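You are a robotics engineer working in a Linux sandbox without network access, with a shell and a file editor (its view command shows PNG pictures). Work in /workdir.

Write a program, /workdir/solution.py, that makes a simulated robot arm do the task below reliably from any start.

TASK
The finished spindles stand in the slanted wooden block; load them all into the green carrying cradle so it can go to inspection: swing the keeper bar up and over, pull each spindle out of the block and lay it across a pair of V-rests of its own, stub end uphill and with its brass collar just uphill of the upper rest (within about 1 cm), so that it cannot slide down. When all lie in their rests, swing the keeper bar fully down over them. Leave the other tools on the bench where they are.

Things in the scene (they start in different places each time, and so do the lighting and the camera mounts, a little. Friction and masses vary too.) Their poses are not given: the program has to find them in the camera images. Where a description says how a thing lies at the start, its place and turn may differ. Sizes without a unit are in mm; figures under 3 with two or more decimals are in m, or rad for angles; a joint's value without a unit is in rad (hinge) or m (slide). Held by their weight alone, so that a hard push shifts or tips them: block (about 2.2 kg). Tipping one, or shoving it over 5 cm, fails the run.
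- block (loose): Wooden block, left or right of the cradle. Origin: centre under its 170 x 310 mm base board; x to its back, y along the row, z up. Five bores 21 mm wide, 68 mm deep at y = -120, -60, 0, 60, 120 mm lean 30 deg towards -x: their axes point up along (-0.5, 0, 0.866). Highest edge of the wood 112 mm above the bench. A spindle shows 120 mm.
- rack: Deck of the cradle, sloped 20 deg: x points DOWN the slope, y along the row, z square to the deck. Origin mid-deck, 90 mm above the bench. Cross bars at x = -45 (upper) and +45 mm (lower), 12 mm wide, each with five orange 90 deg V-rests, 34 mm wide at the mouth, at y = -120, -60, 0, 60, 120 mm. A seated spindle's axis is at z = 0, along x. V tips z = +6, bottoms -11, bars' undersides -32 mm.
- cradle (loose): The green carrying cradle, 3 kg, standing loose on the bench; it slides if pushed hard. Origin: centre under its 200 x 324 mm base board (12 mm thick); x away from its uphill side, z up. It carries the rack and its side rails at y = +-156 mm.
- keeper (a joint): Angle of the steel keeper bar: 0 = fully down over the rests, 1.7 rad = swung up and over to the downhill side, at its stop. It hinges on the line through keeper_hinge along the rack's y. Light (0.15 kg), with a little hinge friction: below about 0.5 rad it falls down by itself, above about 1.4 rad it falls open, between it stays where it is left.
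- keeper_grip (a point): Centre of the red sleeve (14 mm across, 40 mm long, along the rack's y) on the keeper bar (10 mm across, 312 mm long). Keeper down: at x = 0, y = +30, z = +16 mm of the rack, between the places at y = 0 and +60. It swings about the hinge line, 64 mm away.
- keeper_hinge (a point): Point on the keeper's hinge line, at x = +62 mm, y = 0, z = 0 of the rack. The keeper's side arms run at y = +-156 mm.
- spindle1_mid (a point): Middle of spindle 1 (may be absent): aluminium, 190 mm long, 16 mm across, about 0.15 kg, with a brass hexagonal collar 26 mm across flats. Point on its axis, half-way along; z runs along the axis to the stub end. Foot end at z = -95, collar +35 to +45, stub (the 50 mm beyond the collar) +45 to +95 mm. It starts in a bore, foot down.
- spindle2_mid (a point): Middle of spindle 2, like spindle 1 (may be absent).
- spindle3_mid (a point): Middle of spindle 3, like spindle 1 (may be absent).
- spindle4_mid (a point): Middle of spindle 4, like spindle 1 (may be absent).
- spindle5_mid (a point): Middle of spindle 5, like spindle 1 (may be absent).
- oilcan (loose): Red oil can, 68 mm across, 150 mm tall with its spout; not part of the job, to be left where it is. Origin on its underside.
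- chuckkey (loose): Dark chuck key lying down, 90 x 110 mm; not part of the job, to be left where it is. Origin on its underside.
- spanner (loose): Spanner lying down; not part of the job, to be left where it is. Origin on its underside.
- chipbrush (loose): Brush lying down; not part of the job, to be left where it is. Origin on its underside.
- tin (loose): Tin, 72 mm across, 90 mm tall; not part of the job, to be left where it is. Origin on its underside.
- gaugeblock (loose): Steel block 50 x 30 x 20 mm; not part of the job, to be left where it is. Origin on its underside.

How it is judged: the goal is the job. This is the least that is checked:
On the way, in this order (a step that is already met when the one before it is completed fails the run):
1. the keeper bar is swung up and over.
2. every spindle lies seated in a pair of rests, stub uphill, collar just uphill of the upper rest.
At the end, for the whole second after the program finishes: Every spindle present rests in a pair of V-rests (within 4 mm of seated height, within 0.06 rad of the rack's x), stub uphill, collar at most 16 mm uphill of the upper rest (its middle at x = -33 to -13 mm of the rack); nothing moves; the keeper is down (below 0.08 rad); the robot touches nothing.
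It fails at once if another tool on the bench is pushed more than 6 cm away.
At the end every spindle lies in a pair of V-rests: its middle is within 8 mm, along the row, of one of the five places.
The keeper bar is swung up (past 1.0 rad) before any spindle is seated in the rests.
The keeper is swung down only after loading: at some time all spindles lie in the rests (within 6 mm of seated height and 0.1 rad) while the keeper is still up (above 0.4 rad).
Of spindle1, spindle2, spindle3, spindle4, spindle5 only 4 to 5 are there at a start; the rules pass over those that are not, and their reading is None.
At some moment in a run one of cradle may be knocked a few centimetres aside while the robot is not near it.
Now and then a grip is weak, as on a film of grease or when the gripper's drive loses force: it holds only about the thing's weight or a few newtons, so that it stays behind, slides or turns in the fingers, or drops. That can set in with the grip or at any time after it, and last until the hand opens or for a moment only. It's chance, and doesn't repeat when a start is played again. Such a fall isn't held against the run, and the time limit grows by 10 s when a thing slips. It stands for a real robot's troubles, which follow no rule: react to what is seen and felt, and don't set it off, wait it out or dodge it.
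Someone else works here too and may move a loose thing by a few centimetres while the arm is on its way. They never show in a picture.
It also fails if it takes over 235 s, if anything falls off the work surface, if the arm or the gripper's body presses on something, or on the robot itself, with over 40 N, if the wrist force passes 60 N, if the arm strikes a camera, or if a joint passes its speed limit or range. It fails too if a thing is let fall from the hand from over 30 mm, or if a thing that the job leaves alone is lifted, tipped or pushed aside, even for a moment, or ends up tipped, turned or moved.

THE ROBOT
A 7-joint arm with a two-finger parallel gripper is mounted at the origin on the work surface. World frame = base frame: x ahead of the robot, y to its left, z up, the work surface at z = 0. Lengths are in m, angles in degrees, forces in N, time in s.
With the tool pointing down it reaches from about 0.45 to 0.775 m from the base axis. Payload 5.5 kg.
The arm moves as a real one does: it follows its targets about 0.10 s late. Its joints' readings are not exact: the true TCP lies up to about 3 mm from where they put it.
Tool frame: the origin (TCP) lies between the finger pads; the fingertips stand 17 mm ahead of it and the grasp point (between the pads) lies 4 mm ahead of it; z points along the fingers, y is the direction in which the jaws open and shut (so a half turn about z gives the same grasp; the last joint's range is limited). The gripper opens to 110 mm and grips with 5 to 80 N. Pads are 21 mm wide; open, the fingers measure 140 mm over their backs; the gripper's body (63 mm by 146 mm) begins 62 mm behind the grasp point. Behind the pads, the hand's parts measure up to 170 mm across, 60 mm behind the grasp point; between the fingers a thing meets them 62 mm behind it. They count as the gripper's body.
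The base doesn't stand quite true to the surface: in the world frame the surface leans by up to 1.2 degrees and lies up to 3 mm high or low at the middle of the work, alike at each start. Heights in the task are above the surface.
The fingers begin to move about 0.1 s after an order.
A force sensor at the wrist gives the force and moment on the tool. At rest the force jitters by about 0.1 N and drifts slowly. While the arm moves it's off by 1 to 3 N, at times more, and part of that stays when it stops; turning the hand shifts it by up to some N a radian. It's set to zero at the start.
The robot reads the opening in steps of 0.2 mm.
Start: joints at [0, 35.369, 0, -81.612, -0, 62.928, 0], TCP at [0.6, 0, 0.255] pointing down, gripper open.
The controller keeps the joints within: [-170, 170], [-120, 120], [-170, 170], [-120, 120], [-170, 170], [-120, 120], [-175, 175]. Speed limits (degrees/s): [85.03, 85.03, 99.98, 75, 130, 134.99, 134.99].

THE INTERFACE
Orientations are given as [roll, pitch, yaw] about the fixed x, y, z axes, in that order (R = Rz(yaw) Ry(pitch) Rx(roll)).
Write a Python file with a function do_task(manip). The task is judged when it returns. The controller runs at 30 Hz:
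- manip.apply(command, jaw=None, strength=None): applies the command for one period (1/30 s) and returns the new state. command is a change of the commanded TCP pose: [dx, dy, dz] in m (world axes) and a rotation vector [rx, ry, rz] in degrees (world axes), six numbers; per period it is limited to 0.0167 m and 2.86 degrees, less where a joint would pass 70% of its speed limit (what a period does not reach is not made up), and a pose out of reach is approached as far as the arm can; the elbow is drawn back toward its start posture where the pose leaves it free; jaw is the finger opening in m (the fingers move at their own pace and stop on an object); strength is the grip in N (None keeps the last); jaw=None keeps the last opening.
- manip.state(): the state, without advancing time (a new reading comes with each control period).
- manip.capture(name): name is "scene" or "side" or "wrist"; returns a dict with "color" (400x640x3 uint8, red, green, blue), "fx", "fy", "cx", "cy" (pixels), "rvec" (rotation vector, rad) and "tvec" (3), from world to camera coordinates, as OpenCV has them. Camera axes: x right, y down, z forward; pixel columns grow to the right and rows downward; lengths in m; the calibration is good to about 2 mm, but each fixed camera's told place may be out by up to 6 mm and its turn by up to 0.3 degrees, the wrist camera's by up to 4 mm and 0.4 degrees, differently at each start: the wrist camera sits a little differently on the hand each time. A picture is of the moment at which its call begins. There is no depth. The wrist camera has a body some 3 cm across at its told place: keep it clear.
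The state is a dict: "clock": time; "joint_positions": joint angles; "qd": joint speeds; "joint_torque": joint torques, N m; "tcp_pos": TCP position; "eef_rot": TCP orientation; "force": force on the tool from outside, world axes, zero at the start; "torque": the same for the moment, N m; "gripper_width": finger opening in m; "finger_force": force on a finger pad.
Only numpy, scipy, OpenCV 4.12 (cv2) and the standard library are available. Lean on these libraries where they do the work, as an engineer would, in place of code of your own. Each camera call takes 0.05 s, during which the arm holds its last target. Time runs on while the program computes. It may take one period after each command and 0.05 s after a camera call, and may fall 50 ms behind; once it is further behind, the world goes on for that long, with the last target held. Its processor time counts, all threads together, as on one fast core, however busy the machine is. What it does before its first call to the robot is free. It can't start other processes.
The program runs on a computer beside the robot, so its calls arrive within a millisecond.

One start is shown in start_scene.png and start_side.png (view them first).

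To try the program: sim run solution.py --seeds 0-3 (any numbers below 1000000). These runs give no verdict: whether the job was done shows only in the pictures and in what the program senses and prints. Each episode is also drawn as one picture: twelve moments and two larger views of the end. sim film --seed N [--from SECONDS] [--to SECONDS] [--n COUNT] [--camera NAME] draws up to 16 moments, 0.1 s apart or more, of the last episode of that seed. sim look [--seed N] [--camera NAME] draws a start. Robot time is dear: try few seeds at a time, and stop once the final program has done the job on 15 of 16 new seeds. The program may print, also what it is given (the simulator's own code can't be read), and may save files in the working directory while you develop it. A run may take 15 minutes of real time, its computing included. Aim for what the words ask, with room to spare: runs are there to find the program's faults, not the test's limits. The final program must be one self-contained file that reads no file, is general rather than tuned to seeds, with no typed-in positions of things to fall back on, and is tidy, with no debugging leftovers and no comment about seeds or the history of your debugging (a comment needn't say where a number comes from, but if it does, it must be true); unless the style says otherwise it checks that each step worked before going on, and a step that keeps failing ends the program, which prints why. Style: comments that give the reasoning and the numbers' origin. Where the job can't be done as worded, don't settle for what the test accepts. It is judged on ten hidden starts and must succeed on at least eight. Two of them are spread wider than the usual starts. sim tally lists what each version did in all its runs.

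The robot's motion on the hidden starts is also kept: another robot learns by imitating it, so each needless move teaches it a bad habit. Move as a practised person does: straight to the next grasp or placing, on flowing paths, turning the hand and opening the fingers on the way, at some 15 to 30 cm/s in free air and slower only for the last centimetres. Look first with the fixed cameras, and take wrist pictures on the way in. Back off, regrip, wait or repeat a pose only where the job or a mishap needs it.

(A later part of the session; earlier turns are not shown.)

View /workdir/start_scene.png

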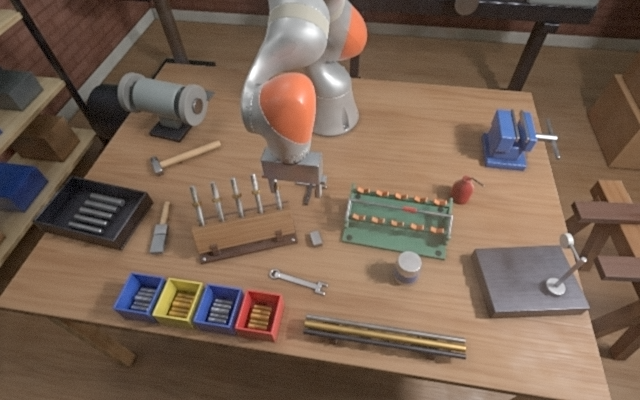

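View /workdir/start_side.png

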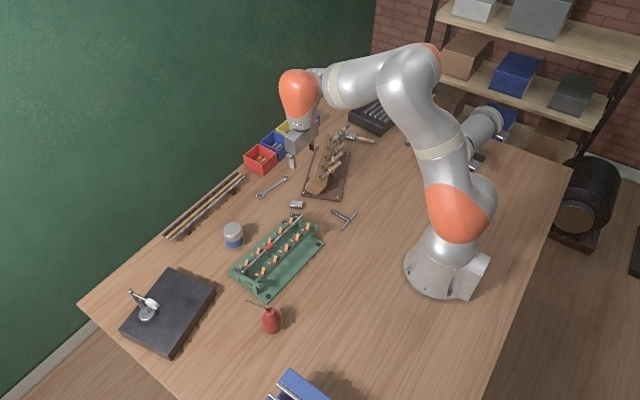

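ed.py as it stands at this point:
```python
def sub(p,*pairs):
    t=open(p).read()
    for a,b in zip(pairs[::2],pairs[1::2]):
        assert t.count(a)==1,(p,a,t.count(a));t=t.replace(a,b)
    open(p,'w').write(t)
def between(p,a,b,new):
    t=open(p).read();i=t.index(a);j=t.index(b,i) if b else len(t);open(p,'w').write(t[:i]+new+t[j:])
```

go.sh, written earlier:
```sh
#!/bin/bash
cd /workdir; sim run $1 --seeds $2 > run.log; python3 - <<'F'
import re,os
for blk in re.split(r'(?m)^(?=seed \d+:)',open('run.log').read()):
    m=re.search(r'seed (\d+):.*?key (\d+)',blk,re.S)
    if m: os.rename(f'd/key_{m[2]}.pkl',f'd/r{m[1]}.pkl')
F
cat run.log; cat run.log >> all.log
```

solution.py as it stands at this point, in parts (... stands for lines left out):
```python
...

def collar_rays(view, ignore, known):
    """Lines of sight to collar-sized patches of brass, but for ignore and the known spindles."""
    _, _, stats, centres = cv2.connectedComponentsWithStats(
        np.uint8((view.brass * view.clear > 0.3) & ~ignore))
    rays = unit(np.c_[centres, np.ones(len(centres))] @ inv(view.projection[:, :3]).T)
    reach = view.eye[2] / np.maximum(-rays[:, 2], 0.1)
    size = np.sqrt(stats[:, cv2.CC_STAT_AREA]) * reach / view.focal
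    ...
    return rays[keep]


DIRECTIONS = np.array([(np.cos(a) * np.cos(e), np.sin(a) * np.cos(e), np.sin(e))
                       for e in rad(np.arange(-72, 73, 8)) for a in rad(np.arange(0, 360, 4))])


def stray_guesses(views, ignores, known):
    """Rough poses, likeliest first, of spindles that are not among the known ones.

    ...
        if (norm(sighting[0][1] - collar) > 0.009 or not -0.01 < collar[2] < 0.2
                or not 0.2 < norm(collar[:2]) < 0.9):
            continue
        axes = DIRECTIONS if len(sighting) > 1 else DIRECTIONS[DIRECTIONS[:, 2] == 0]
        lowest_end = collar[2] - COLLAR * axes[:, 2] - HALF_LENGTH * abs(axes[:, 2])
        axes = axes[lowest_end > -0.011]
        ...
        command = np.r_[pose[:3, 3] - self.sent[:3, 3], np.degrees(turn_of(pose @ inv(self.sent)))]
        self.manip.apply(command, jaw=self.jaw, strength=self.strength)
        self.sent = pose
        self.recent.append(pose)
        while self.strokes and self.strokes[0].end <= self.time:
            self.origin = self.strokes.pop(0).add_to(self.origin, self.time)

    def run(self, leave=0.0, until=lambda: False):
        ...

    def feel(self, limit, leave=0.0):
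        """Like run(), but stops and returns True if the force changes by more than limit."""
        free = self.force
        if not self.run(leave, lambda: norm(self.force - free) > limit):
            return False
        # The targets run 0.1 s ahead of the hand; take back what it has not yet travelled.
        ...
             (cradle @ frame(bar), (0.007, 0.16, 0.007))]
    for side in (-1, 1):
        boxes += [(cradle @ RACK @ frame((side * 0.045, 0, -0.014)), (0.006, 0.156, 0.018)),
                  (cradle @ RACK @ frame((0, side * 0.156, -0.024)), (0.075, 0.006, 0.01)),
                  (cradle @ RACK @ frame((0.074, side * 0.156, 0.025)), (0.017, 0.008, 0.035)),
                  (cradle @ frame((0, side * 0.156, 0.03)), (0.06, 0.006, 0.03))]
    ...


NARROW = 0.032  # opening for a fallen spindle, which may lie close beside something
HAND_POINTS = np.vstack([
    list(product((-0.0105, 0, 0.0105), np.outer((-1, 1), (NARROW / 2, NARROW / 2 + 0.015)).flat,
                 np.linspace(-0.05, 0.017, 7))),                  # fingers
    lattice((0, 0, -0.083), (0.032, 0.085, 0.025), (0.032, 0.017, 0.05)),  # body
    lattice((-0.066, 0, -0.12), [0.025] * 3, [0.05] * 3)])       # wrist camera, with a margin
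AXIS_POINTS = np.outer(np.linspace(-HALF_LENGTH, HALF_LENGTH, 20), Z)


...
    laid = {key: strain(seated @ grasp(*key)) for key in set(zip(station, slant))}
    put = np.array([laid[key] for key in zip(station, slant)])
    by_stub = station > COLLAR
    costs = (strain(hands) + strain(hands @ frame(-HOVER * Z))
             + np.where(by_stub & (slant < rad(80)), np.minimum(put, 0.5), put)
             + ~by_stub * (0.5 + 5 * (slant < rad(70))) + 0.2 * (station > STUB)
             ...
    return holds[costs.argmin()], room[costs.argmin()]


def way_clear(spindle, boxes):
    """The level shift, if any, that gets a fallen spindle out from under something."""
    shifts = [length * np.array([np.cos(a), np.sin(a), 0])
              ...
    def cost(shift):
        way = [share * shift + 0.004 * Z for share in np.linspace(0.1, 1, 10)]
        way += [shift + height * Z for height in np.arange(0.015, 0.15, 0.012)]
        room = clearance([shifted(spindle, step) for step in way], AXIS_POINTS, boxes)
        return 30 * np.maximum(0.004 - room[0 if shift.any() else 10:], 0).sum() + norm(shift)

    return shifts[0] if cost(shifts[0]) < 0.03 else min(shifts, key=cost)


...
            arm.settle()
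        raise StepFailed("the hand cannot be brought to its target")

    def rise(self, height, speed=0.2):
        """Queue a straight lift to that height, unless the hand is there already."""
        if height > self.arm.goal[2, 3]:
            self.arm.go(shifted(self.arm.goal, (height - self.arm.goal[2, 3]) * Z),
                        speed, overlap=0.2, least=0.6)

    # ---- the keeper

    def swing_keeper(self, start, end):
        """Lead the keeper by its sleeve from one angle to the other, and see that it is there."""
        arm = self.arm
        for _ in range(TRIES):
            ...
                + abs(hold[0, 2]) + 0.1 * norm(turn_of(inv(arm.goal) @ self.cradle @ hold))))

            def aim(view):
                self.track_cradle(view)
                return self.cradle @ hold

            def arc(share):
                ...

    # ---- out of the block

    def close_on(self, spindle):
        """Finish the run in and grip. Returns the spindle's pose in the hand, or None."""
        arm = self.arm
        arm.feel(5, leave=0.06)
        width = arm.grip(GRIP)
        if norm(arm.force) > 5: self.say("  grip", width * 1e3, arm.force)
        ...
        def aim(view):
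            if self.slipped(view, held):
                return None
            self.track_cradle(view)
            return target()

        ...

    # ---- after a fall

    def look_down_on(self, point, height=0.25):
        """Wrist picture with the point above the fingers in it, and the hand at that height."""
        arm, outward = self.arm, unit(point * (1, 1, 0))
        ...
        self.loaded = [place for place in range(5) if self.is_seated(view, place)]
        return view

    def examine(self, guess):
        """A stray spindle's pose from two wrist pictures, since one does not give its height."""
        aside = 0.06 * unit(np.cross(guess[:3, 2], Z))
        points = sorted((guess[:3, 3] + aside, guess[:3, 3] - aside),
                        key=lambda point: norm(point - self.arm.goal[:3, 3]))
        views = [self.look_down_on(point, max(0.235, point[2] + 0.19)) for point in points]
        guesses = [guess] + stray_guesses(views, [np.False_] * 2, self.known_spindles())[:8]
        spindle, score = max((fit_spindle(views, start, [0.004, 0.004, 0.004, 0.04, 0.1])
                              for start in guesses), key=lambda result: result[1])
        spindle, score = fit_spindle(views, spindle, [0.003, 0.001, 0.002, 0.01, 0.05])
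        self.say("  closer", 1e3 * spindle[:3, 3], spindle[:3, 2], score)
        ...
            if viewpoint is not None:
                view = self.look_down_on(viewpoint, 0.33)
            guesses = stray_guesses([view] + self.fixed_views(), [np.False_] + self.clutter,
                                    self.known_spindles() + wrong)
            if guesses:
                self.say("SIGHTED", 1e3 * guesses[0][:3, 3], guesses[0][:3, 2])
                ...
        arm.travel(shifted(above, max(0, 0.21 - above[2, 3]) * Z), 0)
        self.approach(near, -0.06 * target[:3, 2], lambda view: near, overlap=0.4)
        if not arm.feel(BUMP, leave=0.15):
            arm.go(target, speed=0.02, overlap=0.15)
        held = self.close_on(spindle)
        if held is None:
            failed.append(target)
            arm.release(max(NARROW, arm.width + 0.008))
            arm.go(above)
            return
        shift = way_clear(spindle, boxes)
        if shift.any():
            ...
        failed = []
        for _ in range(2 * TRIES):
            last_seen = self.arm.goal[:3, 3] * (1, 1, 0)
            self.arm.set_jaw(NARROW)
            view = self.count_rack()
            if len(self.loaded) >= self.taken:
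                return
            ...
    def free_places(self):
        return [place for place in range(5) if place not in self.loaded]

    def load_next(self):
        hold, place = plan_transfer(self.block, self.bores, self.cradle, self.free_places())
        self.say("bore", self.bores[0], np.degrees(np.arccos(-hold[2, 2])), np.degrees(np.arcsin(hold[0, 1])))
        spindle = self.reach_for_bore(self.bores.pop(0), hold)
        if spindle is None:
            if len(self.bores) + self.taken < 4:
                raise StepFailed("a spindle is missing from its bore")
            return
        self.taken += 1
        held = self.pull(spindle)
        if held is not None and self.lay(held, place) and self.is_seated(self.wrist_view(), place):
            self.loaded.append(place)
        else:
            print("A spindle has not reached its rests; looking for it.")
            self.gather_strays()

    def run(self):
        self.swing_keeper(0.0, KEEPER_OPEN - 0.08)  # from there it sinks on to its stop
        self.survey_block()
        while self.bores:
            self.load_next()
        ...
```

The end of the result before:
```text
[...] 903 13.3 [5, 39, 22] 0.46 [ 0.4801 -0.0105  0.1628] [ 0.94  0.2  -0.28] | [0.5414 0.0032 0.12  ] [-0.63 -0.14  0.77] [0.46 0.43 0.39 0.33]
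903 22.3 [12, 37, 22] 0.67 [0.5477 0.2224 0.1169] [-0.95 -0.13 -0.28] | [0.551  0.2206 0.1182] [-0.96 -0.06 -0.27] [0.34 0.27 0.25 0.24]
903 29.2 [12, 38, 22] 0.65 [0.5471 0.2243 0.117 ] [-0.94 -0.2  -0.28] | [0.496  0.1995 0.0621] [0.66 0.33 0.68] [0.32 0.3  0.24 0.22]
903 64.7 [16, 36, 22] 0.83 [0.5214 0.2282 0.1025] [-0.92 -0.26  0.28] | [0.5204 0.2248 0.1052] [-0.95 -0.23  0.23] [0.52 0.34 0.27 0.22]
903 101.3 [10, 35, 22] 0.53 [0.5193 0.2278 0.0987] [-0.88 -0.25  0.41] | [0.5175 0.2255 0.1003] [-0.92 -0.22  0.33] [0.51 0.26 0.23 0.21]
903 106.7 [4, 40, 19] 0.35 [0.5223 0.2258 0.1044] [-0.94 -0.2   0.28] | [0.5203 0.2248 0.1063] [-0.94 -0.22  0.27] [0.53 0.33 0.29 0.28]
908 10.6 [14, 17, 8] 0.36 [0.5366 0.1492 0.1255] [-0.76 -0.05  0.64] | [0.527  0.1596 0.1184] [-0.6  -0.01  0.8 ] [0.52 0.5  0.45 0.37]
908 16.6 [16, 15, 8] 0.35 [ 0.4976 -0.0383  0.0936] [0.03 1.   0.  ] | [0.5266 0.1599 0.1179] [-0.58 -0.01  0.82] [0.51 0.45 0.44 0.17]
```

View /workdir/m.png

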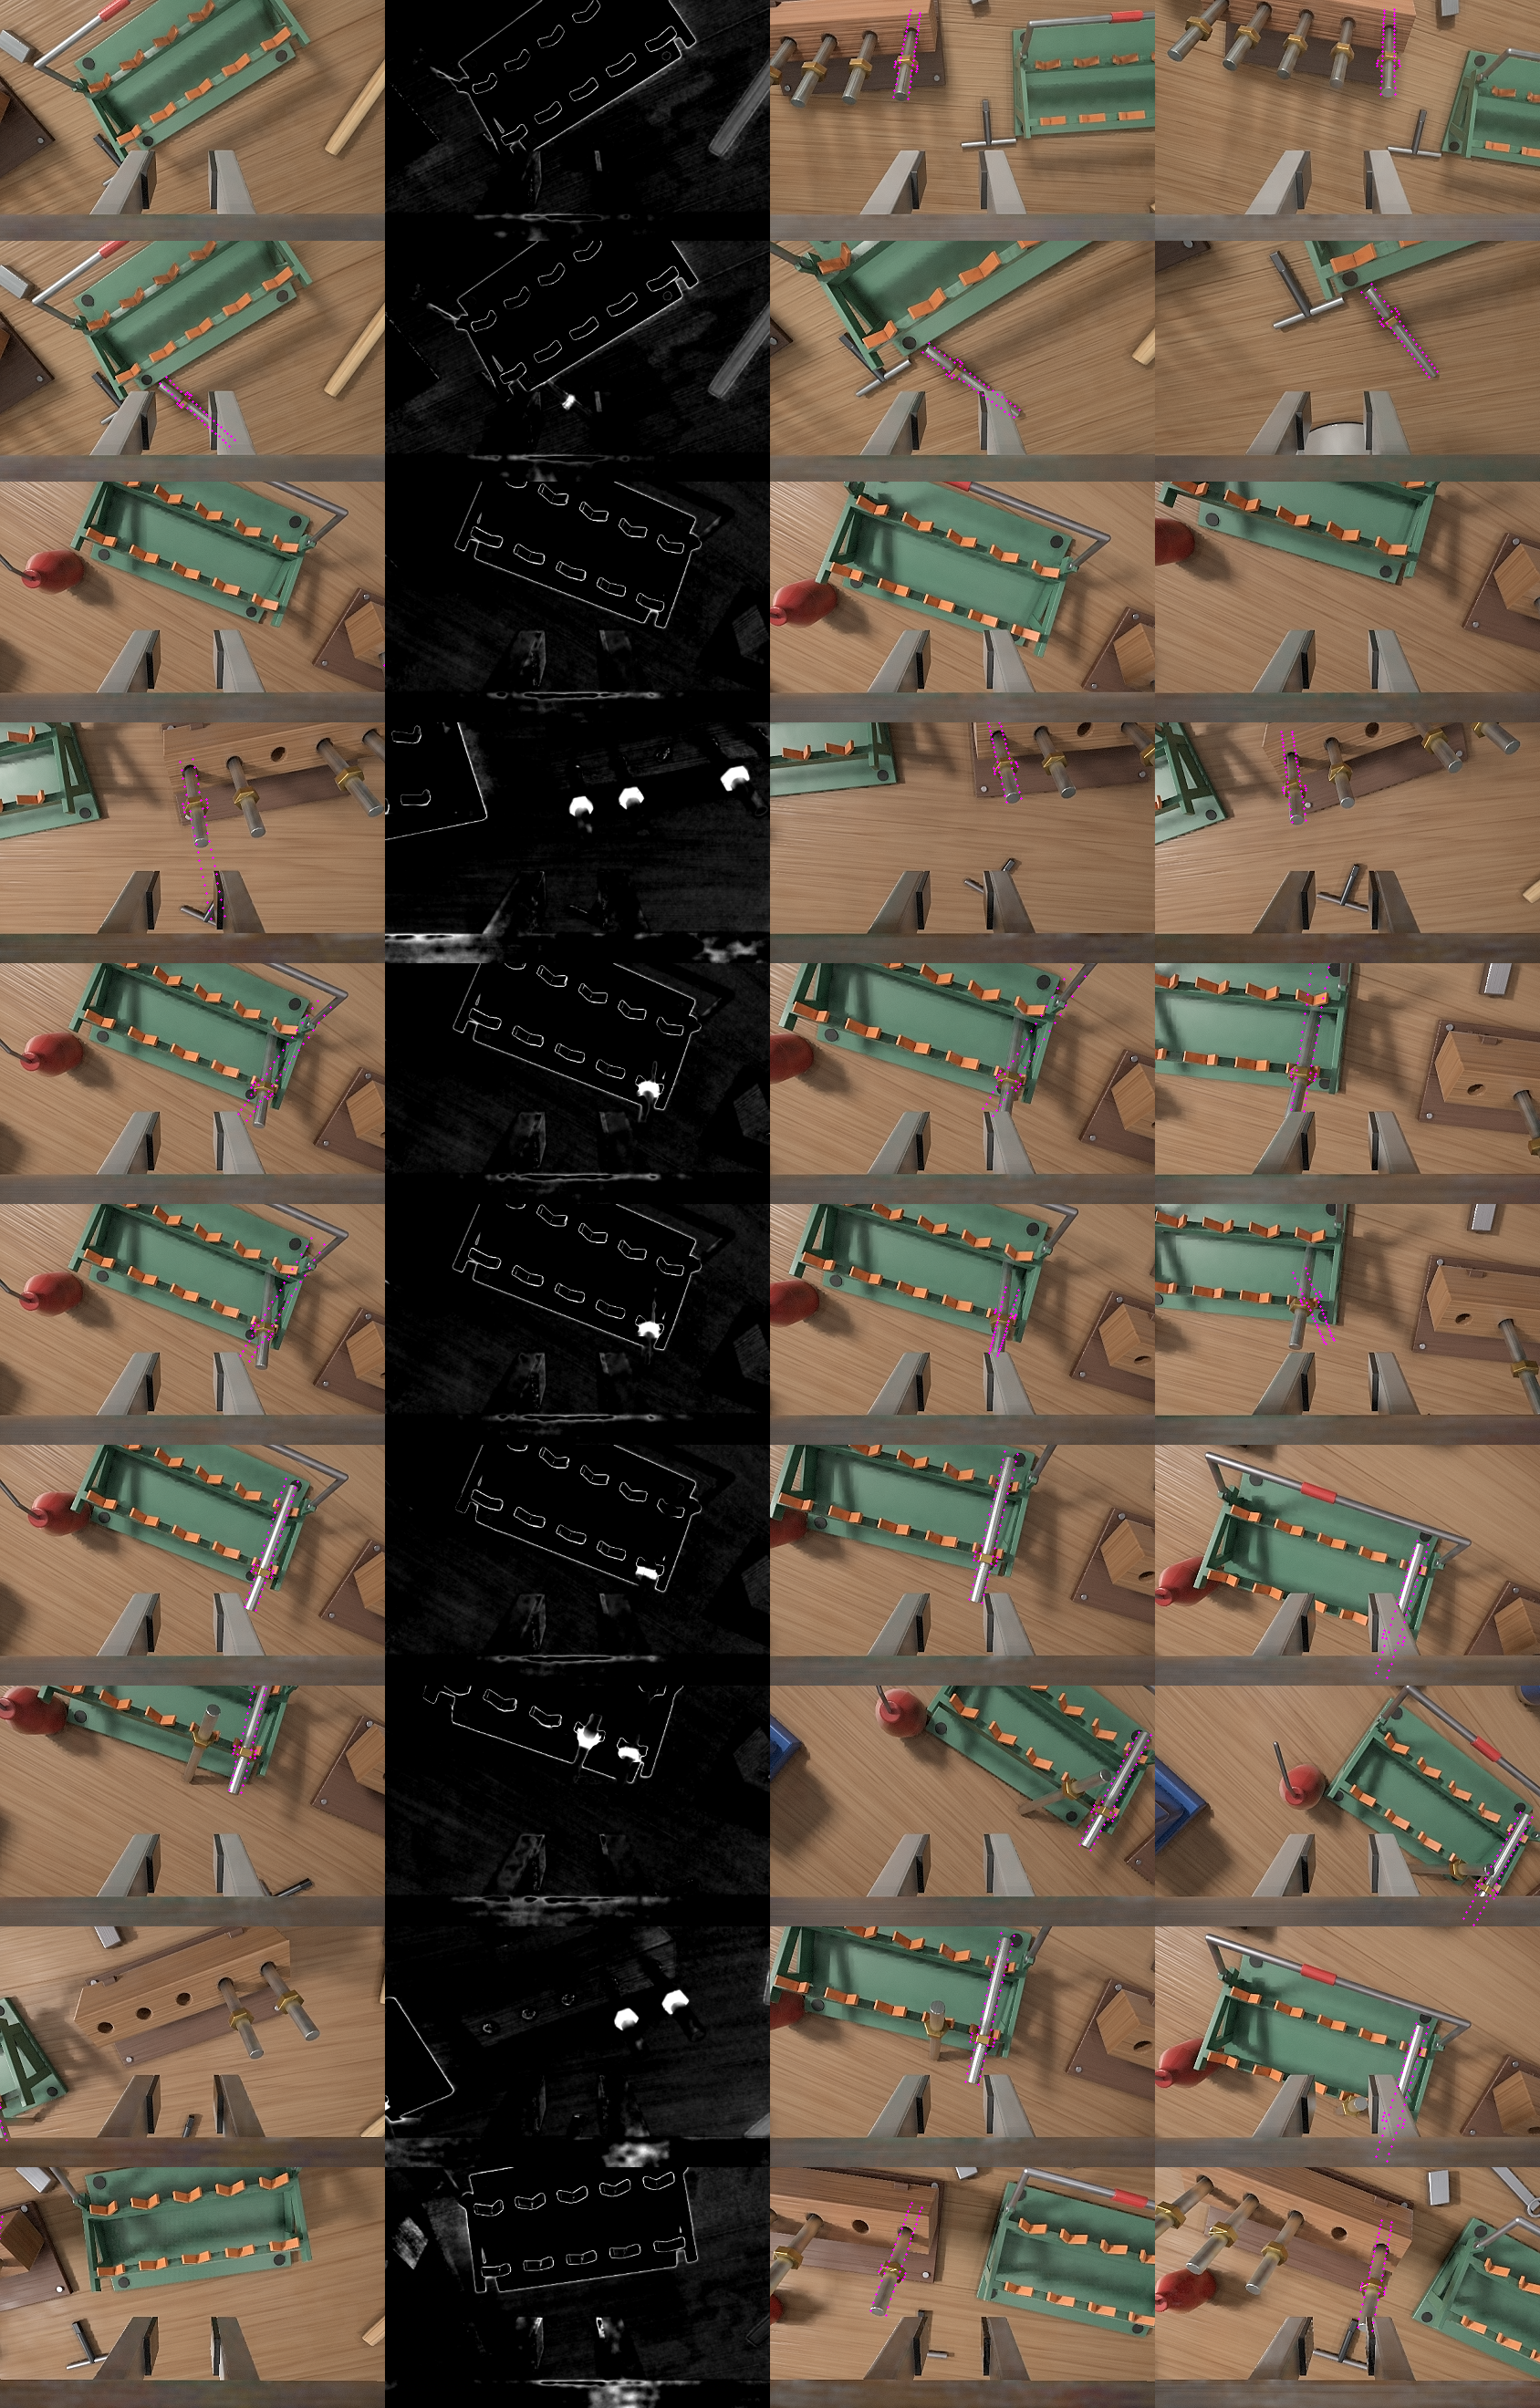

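```bash
cd /workdir; python3 - <<'E'
from ed import *
D='src/d_spindle.py';J='src/g_job.py';P='src/f_plan.py';A='src/e_arm.py'
between(D,'    _, _, stats, centres','    rays = unit(np.c_','''    # Where green blends into wood or orange there is a yellowish fringe, but a thin one.
    width = 3 if view.hand is None else 5
    mask = cv2.morphologyEx(np.uint8((view.brass * view.clear > 0.3) & ~ignore), cv2.MORPH_OPEN,
                            np.ones((width, width), np.uint8))
    _, _, stats, centres = cv2.connectedComponentsWithStats(mask)
''')
between(D,'DIRECTIONS = ','def stray_guesses','''def directions(count):
    """Unit vectors spread evenly over the sphere (Fibonacci lattice)."""
    z = np.linspace(-0.999, 0.999, count)
    azimuth = np.pi * (3 - np.sqrt(5)) * np.arange(count)
    return np.c_[np.cos(azimuth) * np.sqrt(1 - z * z), np.sin(azimuth) * np.sqrt(1 - z * z), z]


''')
sub(D,'def stray_guesses(views, ignores, known):','def stray_guesses(views, ignores, known, all_axes):',
'axes = DIRECTIONS if len(sighting) > 1 else DIRECTIONS[DIRECTIONS[:, 2] == 0]','axes = all_axes if len(sighting) > 1 else all_axes[abs(all_axes[:, 2]) < 0.06]')
sub(A,'''        free = self.force
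        if not''','''        free = np.median(self.forces, axis=0)  # the median passes over the jolt after a picture
        if not''','''        self.recent.append(pose)
''','''        self.recent.append(pose)
        self.forces.append(self.force)
''','''maxlen=7)
''','''maxlen=7)
        self.forces = deque([self.force], maxlen=5)
''')
between(P,'HAND_POINTS =','AXIS_POINTS','''FINGER_POINTS = np.array(list(product(
    (-0.0105, 0, 0.0105), np.outer((-1, 1), (NARROW / 2, NARROW / 2 + 0.015)).flat,
    np.linspace(-0.05, 0.017, 8))))
# The front of the body and the wrist camera, both 6 mm oversize: neither may touch anything.
HAND_POINTS = np.vstack([FINGER_POINTS,
                         lattice((0, 0, -0.05), (0.0375, 0.09, 0), (0.0125, 0.012, 1)),
                         lattice((0, 0, -0.095), (0.0375, 0.09, 0.015), (0.0375, 0.03, 0.03)),
                         lattice((-0.066, -0.005, -0.12), [0.021] * 3, [0.021] * 3)])
''')
sub(P,'(0.075, 0.006, 0.01)','(0.08, 0.008, 0.012)','''    costs = (strain(hands) + strain(hands @ frame(-HOVER * Z))''','''    costs = (2 * strain(np.array([hands, hands @ frame(-HOVER * Z)])).max(0)''',
'def way_clear(spindle, boxes):','def way_clear(spindle, hand, boxes):',
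'''        return 30 * np.maximum(0.004 - room[0 if shift.any() else 10:], 0).sum() + norm(shift)

    return shifts[0] if cost(shifts[0]) < 0.03 else min(shifts, key=cost)''','''        return (30 * np.maximum(0.004 - room[0 if shift.any() else 10:], 0).sum() + norm(shift)
                + 5 * max(strain(shifted(hand, shift)) - max(strain(hand), 0.7), 0))

    return min(shifts, key=cost)''')
sub(J,'arm.feel(5, leave=0.06)','arm.feel(limit, leave=0.06)','def close_on(self, spindle):','def close_on(self, spindle, limit=BUMP):',
'''speed=0.02, overlap=0.15)
        held = self.close_on(spindle)''','''speed=0.02, overlap=0.15)
        held = self.close_on(spindle, 5)''','way_clear(spindle, boxes)','way_clear(spindle, target, boxes)')
between(J,'    def look_down_on','        self.track_cradle(view)\n        self.loaded','''    def look_down_on(self, point, height, y_axis=Y):
        """Wrist picture centred on the point, with the hand at that height and out of the way."""
        arm, outward = self.arm, unit(point * (1, 1, 0))
        poses = [frame_along(point, -Z - np.tan(lean) * outward, y_axis)
                 @ frame((-0.015, 0, (point[2] - height) / np.cos(lean)))
                 for lean in rad([0, -10, 10, -20, 20, -30, 30, 40])]
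        self.rise(0.23)
        arm.run(leave=0.3)
        arm.set_jaw(0.11)
        arm.travel(min(poses, key=lambda pose: max(strain(pose), 0.3)), 0.3)
        arm.run()
        return self.wrist_view()

    def count_rack(self):
        """See where the cradle is and which places hold a seated spindle."""
        view = self.look_down_on(at(self.cradle @ RACK, -0.06 * X), 0.33, self.cradle[:3, 1])
''')
between(J,'    def examine','        spindle, score = max((','''    def examine(self, guess):
        """A stray spindle's pose from three wrist pictures, since one does not give its height."""
        points = [at(guess, 0.02 * Z) + 0.06 * np.array([np.cos(a), np.sin(a), 0])
                  for a in rad([0, 120, 240])]
        points.sort(key=lambda point: norm(point - self.arm.goal[:3, 3]))
        views = [self.look_down_on(point, max(0.25, point[2] + 0.2)) for point in points]
        guesses = [guess] + stray_guesses(views, [np.False_] * 3, self.known_spindles(),
                                          directions(7000))[:9]
''')
sub(J,'self.known_spindles() + wrong)','self.known_spindles() + wrong, directions(2500))','''            self.arm.set_jaw(NARROW)
            view = self.count''','''            view = self.count''')
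between(J,'    def load_next','        if held is not None and self.lay','''    def load_next(self):
        arm = self.arm
        hold, place = plan_transfer(self.block, self.bores, self.cradle, self.free_places())
        bore, held = self.bores.pop(0), None
        self.say("bore", bore, np.degrees(np.arccos(-hold[2, 2])), np.degrees(np.arcsin(hold[0, 1])))
        for attempt in range(TRIES):
            spindle = self.reach_for_bore(bore, hold)
            if spindle is None and attempt == 0 and len(self.bores) + self.taken == 4:
                return  # this is the one empty bore after all
            if spindle is not None:
                held = self.pull(spindle)
            if spindle is None or held is not None:
                break
            arm.release(OPENING)
            arm.go(arm.goal @ frame(-0.06 * Z), least=0.55)
        else:
            raise StepFailed("the fingers keep missing a spindle in the block")
        self.taken += 1
''')
between(J,'    def rise(','    # ---- the keeper','''    def rise(self, height, speed=0.2):
        """Queue a lift to that height, unless the hand is there already."""
        goal = self.arm.goal
        if height > goal[2, 3]:
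            # Straight up, unless the arm would run out of joint range there.
            tops = [shifted(goal, (height - goal[2, 3]) * Z + out * unit(goal[:3, 3] * (1, 1, 0)))
                    for out in (0, 0.02, -0.02, 0.04, -0.04)]
            self.arm.go(min(tops, key=lambda top: max(strain(top), 1)), speed, 0.2, 0.6)

''')
E
cat src/*.py > solution.py; ./go.sh dev.py 1-8 | grep -v -e ' bore ' -e drawn,
```

```text
seed 1: ran (51.83 s, 0.91 s of it while the program computed)
  peaks (forces smoothed over 0.04 s; joint_speed as a share of its limit): {'wrist_N': 7.0, 'joint_speed': 0.58}; upsets: ['cradle knocked at 33.3 s']
  printed:
    4.7 keeper 1.72 0
    4.8 bores [0.79 0.81 0.83 0.8  0.8 ]
    6.3   spindle [-7.26 -3.1  -1.35] 0.68
    10.2   held -0.54 0.5 | [-0.26 11.57  0.03] 0.58
    10.8   held 0.31 0.45 | [-0.23 11.04  0.02] 0.52
    11.8 lay 0 [55.01  0.    0.  ] 1 [-0.12 -0.15 -0.06]
    11.9   seated [ 0.67 -0.43 -3.31] [-0.06  0.2   0.  ] 0.62
    16.0   slide 2.97 0.47
    19.2 lay 3 [70.01 -8.    0.  ] 1 [-2.5   0.17 -0.02]
    19.3   seated [-0.34 -0.03 -2.4 ] [-0.05  0.03  0.  ] 0.58
    25.8   held -0.25 0.53 | [-0.51 19.53  0.09] 0.61
    26.9 lay 1 [60.01  0.    0.  ] 1 [-1.63  0.08 -0.04]
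    27.0   seated [-0.95 -0.03 -5.4 ] [-0.08 -0.05 -0.  ] 0.67
    33.8   held 0.56 0.43 | [-0.5  22.28  0.1 ] 0.58
    The spindle slipped on the way.
    33.8 slip 45.0 15.11 [ 0.44 -4.44 -1.67]
    34.4   MEASURED 67.59 65.08 22.09 0.52 45.0
    34.8   CRADLE-SEARCH 0.09 0.42 0.42
    34.8   cradle [-17.36 -22.25   0.67] [-0.16 -0.5   7.92] 0.42
    35.3   held -0.02 0.49 | [-0.5  22.22  0.1 ] 0.56
    36.4 lay 2 [65.08 -8.    0.  ] 1 [-1.17  0.15 -0.02]
    36.4   seated [ 0.33 -0.11 -2.97] [-0.02  0.08  0.  ] 0.54
    39.1   spindle [-4.38  1.13 -2.83] 0.89
    45.2 lay 4 [ 75. -16.   5.] 1 [-2.26  0.11 -0.09]
    45.3   seated [-1.1   0.11 -4.63] [-0.01  0.07  0.  ] 0.63
    49.7 keeper -0.01 0
    Loaded 5 spindles and closed the keeper.
    key 82343923
seed 2: ran (46.29 s, 0.71 s of it while the program computed)
  peaks (forces smoothed over 0.04 s; joint_speed as a share of its limit): {'wrist_N': 8.62, 'joint_speed': 0.5}; upsets: ['cradle was moved 19 mm at 1.5 s', 'cradle knocked at 39.7 s']
  printed:
    1.7   CRADLE-SEARCH 0.09 0.53 0.53
    1.7   cradle [ 18.38 -11.91  -1.09] [ -0.08  -1.08 -11.3 ] 0.53
    4.7 keeper 1.71 0
    4.8 bores [0.48 0.52 0.53 0.5  0.51]
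    6.5   spindle [ 2.83 -8.61  3.59] 0.72
    10.1   cradle [1.58 1.93 3.62] [ -0.01  -0.95 -11.54] 0.61
    11.5 lay 4 [65.01  0.    0.  ] 1 [ 1.83 -0.02  0.14]
    11.6   seated [-0.54  0.12 -0.18] [ 0.15  0.38 -0.  ] 0.74
    18.6 lay 3 [70.01  0.    0.  ] 1 [ 2.03 -0.21  0.22]
    18.6   seated [ 1.18 -0.7  -2.29] [ 0.14 -0.06  0.  ] 0.72
    25.6 lay 2 [80.01  0.    0.  ] 1 [ 2.1  -0.02  0.23]
    25.7   seated [-0.53 -0.09  0.69] [ 0.11 -0.07  0.  ] 0.69
    31.1   cradle [ 0.79  1.04 -1.72] [ -0.12  -1.26 -11.5 ] 0.41
    32.6 lay 1 [80.01  8.    0.  ] 1 [2.18 0.14 0.18]
    32.7   seated [ 0.48 -0.22  0.34] [-0.29  0.06  0.  ] 0.69
    39.6 lay 0 [85.01  8.    0.  ] 1 [2.11 0.05 0.21]
    39.7   seated [ 0.3  -0.06 -0.8 ] [-0.02  0.01  0.  ] 0.67
    41.2   CRADLE-SEARCH 0.12 0.48 0.48
    41.2   cradle [ 18.39 -11.71  -1.03] [ -0.11  -1.4  -11.31] 0.48
    41.8   cradle [ 3.28 -0.08  2.55] [ -0.04  -2.27 -11.41] 0.51
    44.2 keeper -0.05 0
    Loaded 5 spindles and closed the keeper.
    key 74656878
seed 3: ran (45.46 s, 0.66 s of it while the program computed)
  peaks (forces smoothed over 0.04 s; joint_speed as a share of its limit): {'wrist_N': 6.07, 'joint_speed': 0.58}; upsets: ['cradle was moved 25 mm at 1.2 s', 'cradle knocked at 32.6 s']
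  printed:
    2.0   CRADLE-SEARCH 0.4 0.53 0.53
    2.0   cradle [-13.33  24.23   0.19] [ 0.06 -0.85 11.65] 0.53
    5.0 keeper 1.71 0
    5.1 bores [0.69 0.66 0.03 0.61 0.58]
    6.8   spindle [4.02 2.19 8.85] 0.91
    7.4   spindle [-2.58 -1.81 -5.89] 0.79
    12.3 lay 4 [55.01  0.    0.  ] 1 [0.78 0.02 0.06]
    12.4   seated [ 2.36 -0.16 -1.91] [-0.15 -0.17 -0.  ] 0.75
    The spindle slipped or stuck while being drawn.
    16.4   MEASURED 73.39 60.3 54.69 0.73 10.57
    16.4 drawn 0.12
    21.9 lay 3 [60.  0.  0.] 1 [-1.27 -0.06 -0.03]
    21.9   seated [ 1.11 -0.07 -2.37] [ 0.02  0.18 -0.  ] 0.67
    25.1   spindle [-1.05 -0.92 -5.16] 0.8
    30.3 lay 2 [60.01  0.    0.  ] 1 [-0.12  0.04  0.05]
    30.4   seated [ 0.13  0.01 -3.49] [ 0.03  0.02 -0.  ] 0.68
    37.3   CRADLE-SEARCH 0.14 0.42 0.42
    37.3   cradle [-27.12  -2.43  -1.5 ] [-0.42 -0.79 11.57] 0.42
    38.9 lay 1 [60.01  0.    0.  ] 1 [-0.72  0.04 -0.04]
    39.0   seated [ 1.46  0.03 -3.49] [ 0.05 -0.09  0.  ] 0.66
    41.0   cradle [2.96 1.96 3.39] [ 0.23 -1.68 11.23] 0.49
    43.4 keeper -0.04 0
    Loaded 4 spindles and closed the keeper.
    key 80059585
seed 4: ran (43.63 s, 0.62 s of it while the program computed)
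  peaks (forces smoothed over 0.04 s; joint_speed as a share of its limit): {'wrist_N': 6.35, 'joint_speed': 0.54}
  printed:
    1.7   cradle [ 8.99 -0.49  0.67] [ -0.14  -0.71 -12.74] 0.59
    4.6 keeper 1.71 0
    4.7 bores [0.63 0.59 0.55 0.56 0.03]
    6.5   spindle [ 9.05 -1.23  2.36] 0.72
    12.1 lay 4 [55.  0.  0.] 1 [-0.35 -0.02 -0.07]
    12.2   seated [ 2.28 -0.19 -1.79] [-0.08 -0.06 -0.  ] 0.77
    20.5 lay 3 [55.01  0.    0.  ] 1 [-1.07 -0.08 -0.06]
    20.5   seated [ 0.47 -0.2  -3.43] [-0.05  0.11  0.  ] 0.69
    28.8 lay 2 [55.01  0.    0.  ] 1 [-0.57 -0.17  0.  ]
    28.8   seated [ 1.61 -0.29 -2.36] [ 0.01 -0.01  0.  ] 0.7
    37.2 lay 1 [70.01  0.    0.  ] 1 [-1.84 -0.05 -0.01]
    37.2   seated [-0.65 -0.12 -3.85] [ 0.07  0.03 -0.  ] 0.73
    41.7 keeper -0.04 0
    Loaded 4 spindles and closed the keeper.
    key 75730059
seed 5: ran (45.18 s, 0.63 s of it while the program computed)
  peaks (forces smoothed over 0.04 s; joint_speed as a share of its limit): {'wrist_N': 6.99, 'joint_speed': 0.58}; upsets: ['cradle knocked at 19.1 s']
  printed:
    1.5   cradle [-1.93  4.47  0.14] [  0.17  -0.55 -25.42] 0.69
    4.4 keeper 1.7 0
    4.5 bores [0.05 0.74 0.7  0.69 0.73]
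    6.3   spindle [ 4.11 -3.04 -1.81] 0.91
    12.4 lay 0 [80. -8.  5.] 1 [-0.51  0.08 -0.11]
    12.4   seated [-0.28  1.08 -3.31] [-0.08  0.    0.  ] 0.69
    19.3   CRADLE-SEARCH 0.55 0.19 0.55
    19.3   cradle [ 9.26 -1.13 -0.2 ] [ -0.48  -0.93 -25.83] 0.55
    20.0   CRADLE-SEARCH 0.16 0.67 0.67
    20.0   cradle [ 43.15 -10.9    0.1 ] [ -0.34  -1.16 -26.02] 0.67
    20.0 RE-AIM 44.03 0
    22.6 lay 1 [85.01 -8.   10.  ] 1 [-1.71  0.06 -0.13]
    22.7   seated [-2.36  0.23 -2.26] [ 0.05  0.16 -0.  ] 0.73
    25.3   spindle [ 1.16 -1.21  5.31] 0.88
    30.8 lay 3 [75.01  8.    0.  ] 1 [-1.55 -0.05 -0.04]
    30.8   seated [-0.36 -0.1  -3.07] [ 0.27  0.04 -0.  ] 0.69
    34.8   slide -3.06 0.67
    38.6 lay 4 [70.01  8.    0.  ] 1 [-0.76  0.13 -0.11]
    38.6   seated [ 0.61  0.39 -4.59] [ 0.05  0.11 -0.  ] 0.71
    43.2 keeper -0.03 0
    Loaded 4 spindles and closed the keeper.
    key 86984960
seed 6: ran (54.98 s, 0.66 s of it while the program computed)
  peaks (forces smoothed over 0.04 s; joint_speed as a share of its limit): {'wrist_N': 6.61, 'joint_speed': 0.58}; upsets: ['cradle knocked at 7.2 s']
  printed:
    4.9 keeper 1.7 0
    5.0 bores [0.61 0.61 0.58 0.64 0.55]
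    7.1   spindle [2.57 2.1  4.14] 0.69
    8.9   slide -3.09 0.63
    11.5   CRADLE-SEARCH 0.24 0.58 0.58
    11.5   cradle [ 1.12 38.49  2.46] [-0.02 -1.1   1.04] 0.58
    12.9 lay 4 [60.01  0.    0.  ] 1 [2.17 0.02 0.11]
    13.0   seated [ 0.8   0.1  -2.98] [-0.09  0.19  0.  ] 0.74
    21.7 lay 3 [55.01  0.    0.  ] 1 [-0.52 -0.07 -0.02]
    21.8   seated [ 1.81 -0.16 -2.01] [ 0.01 -0.1   0.  ] 0.76
    30.6 lay 2 [55.01  0.    0.  ] 1 [-1.65 -0.08 -0.11]
    30.6   seated [ 0.93 -0.16 -2.39] [ 0.01 -0.1   0.  ] 0.79
    39.4 lay 1 [60.01  0.    0.  ] 1 [-1.7  -0.02 -0.1 ]
    39.4   seated [ 0.98  0.06 -3.39] [ 0.14 -0.02  0.  ] 0.69
    42.0   spindle [3.7  1.35 5.9 ] 0.69
    42.6   spindle [-2.5  -1.21 -4.31] 0.73
    46.7   CRADLE-SEARCH 0.41 0.58 0.58
    48.2 lay 0 [60.01  0.    0.  ] 1 [ 0.89 -0.05  0.03]
    48.2   seated [ 3.03  0.03 -2.28] [ 0.16 -0.08  0.  ] 0.68
    52.9 keeper -0.02 0
    Loaded 5 spindles and closed the keeper.
    key 75115752
seed 7: ran (44.56 s, 0.54 s of it while the program computed)
  peaks (forces smoothed over 0.04 s; joint_speed as a share of its limit): {'wrist_N': 7.01, 'joint_speed': 0.55}; upsets: ['cradle knocked at 12.3 s']
  printed:
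    1.4   cradle [ 5.97 -2.33  1.83] [ -0.23  -0.96 -20.17] 0.59
    4.4 keeper 1.71 0
    4.5 bores [0.51 0.51 0.54 0.55 0.06]
    6.5   spindle [  6.21 -10.76   2.  ] 0.65
    10.4   held -3.44 0.68 | [-0.   -0.79 -0.  ] 0.68
    11.0   held -3.37 0.65 | [ 0.06 -0.61  0.  ] 0.66
    12.0 lay 3 [55.01  0.    0.  ] 1 [-0.01  0.05 -0.08]
    12.1   seated [ 2.28 -0.14 -1.56] [-0.05 -0.12 -0.  ] 0.7
    18.4   held -2.65 0.67 | [ 0.09 -0.22  0.  ] 0.68
    18.5   CRADLE-SEARCH 0.07 0.43 0.43
    18.5   cradle [-41.8   12.2   -1.75] [ -0.28  -0.85 -20.31] 0.43
    19.1   held -3.48 0.66 | [ 0.09 -0.76  0.  ] 0.67
    20.1 lay 2 [55.01  0.    0.  ] 1 [-0.26  0.09 -0.04]
    20.2   seated [ 1.2   0.14 -2.11] [-0.01 -0.03 -0.  ] 0.75
    29.0 lay 4 [55.01  0.    0.  ] 1 [0.53 0.14 0.02]
    29.0   seated [ 1.98  0.08 -2.33] [-0.03 -0.16 -0.  ] 0.77
    32.3   spindle [2.89 0.39 4.45] 0.77
    34.1   slide -3.29 0.67
    38.1 lay 1 [65.01  0.    0.  ] 1 [1.36 0.09 0.02]
    38.1   seated [ 1.85  0.28 -3.61] [ 0.21 -0.04  0.  ] 0.78
    40.2   cradle [-0.15 -0.69 -0.19] [ -0.41  -1.34 -20.19] 0.4
    42.6 keeper -0.03 0
    Loaded 4 spindles and closed the keeper.
    key 75129782
seed 8: ran (42.48 s, 0.57 s of it while the program computed)
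  peaks (forces smoothed over 0.04 s; joint_speed as a share of its limit): {'wrist_N': 6.55, 'joint_speed': 0.58}; upsets: ['cradle was moved 16 mm at 1.8 s', 'cradle knocked at 22.9 s']
  printed:
    1.7   cradle [-2.98  5.61  1.07] [-0.04 -0.71 -4.84] 0.61
    2.4   CRADLE-SEARCH 0.46 0.6 0.6
    2.4   cradle [ 8.52 13.3  -1.96] [-0.12 -1.1  -5.06] 0.6
    2.4 RE-AIM 16.17 0
    5.9 keeper 1.71 0
    6.0 bores [0.54 0.03 0.56 0.55 0.59]
    7.5   spindle [-3.52  6.    2.98] 0.85
    10.8   cradle [ 1.19 -1.61  4.38] [-0.23 -1.42 -5.11] 0.64
    12.4 lay 1 [70. -8.  0.] 1 [-0.22  0.03  0.03]
    12.5   seated [ 1.81 -0.19 -3.33] [-0.   -0.18 -0.  ] 0.72
    14.5   spindle [ 1.48  2.56 -5.29] 0.74
    15.1   spindle [ 3.35 -1.86  5.19] 0.78
    20.2 lay 0 [65.01 -8.    0.  ] 1 [1.09 0.18 0.1 ]
    20.3   seated [ 1.85  0.28 -3.67] [-0.17 -0.11 -0.  ] 0.71
    26.9   CRADLE-SEARCH 0.14 0.53 0.53
    26.9   cradle [17.68 26.23  1.56] [-0.38 -1.   -5.46] 0.53
    28.8 lay 2 [75.01  0.    5.  ] 1 [ 1.85  0.02 -0.26]
    28.8   seated [-0.7   0.14 -4.99] [-0.12 -0.16 -0.  ] 0.81
    30.8   spindle [ 2.46 -0.72 -1.35] 0.62
    35.9 lay 4 [70.  8.  0.] 1 [-0.1   0.14 -0.04]
    36.0   seated [-0.71  0.5  -3.61] [ 0.07  0.09 -0.  ] 0.72
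    40.5 keeper -0.05 0
    Loaded 4 spindles and closed the keeper.
    key 83263983
8 run
```

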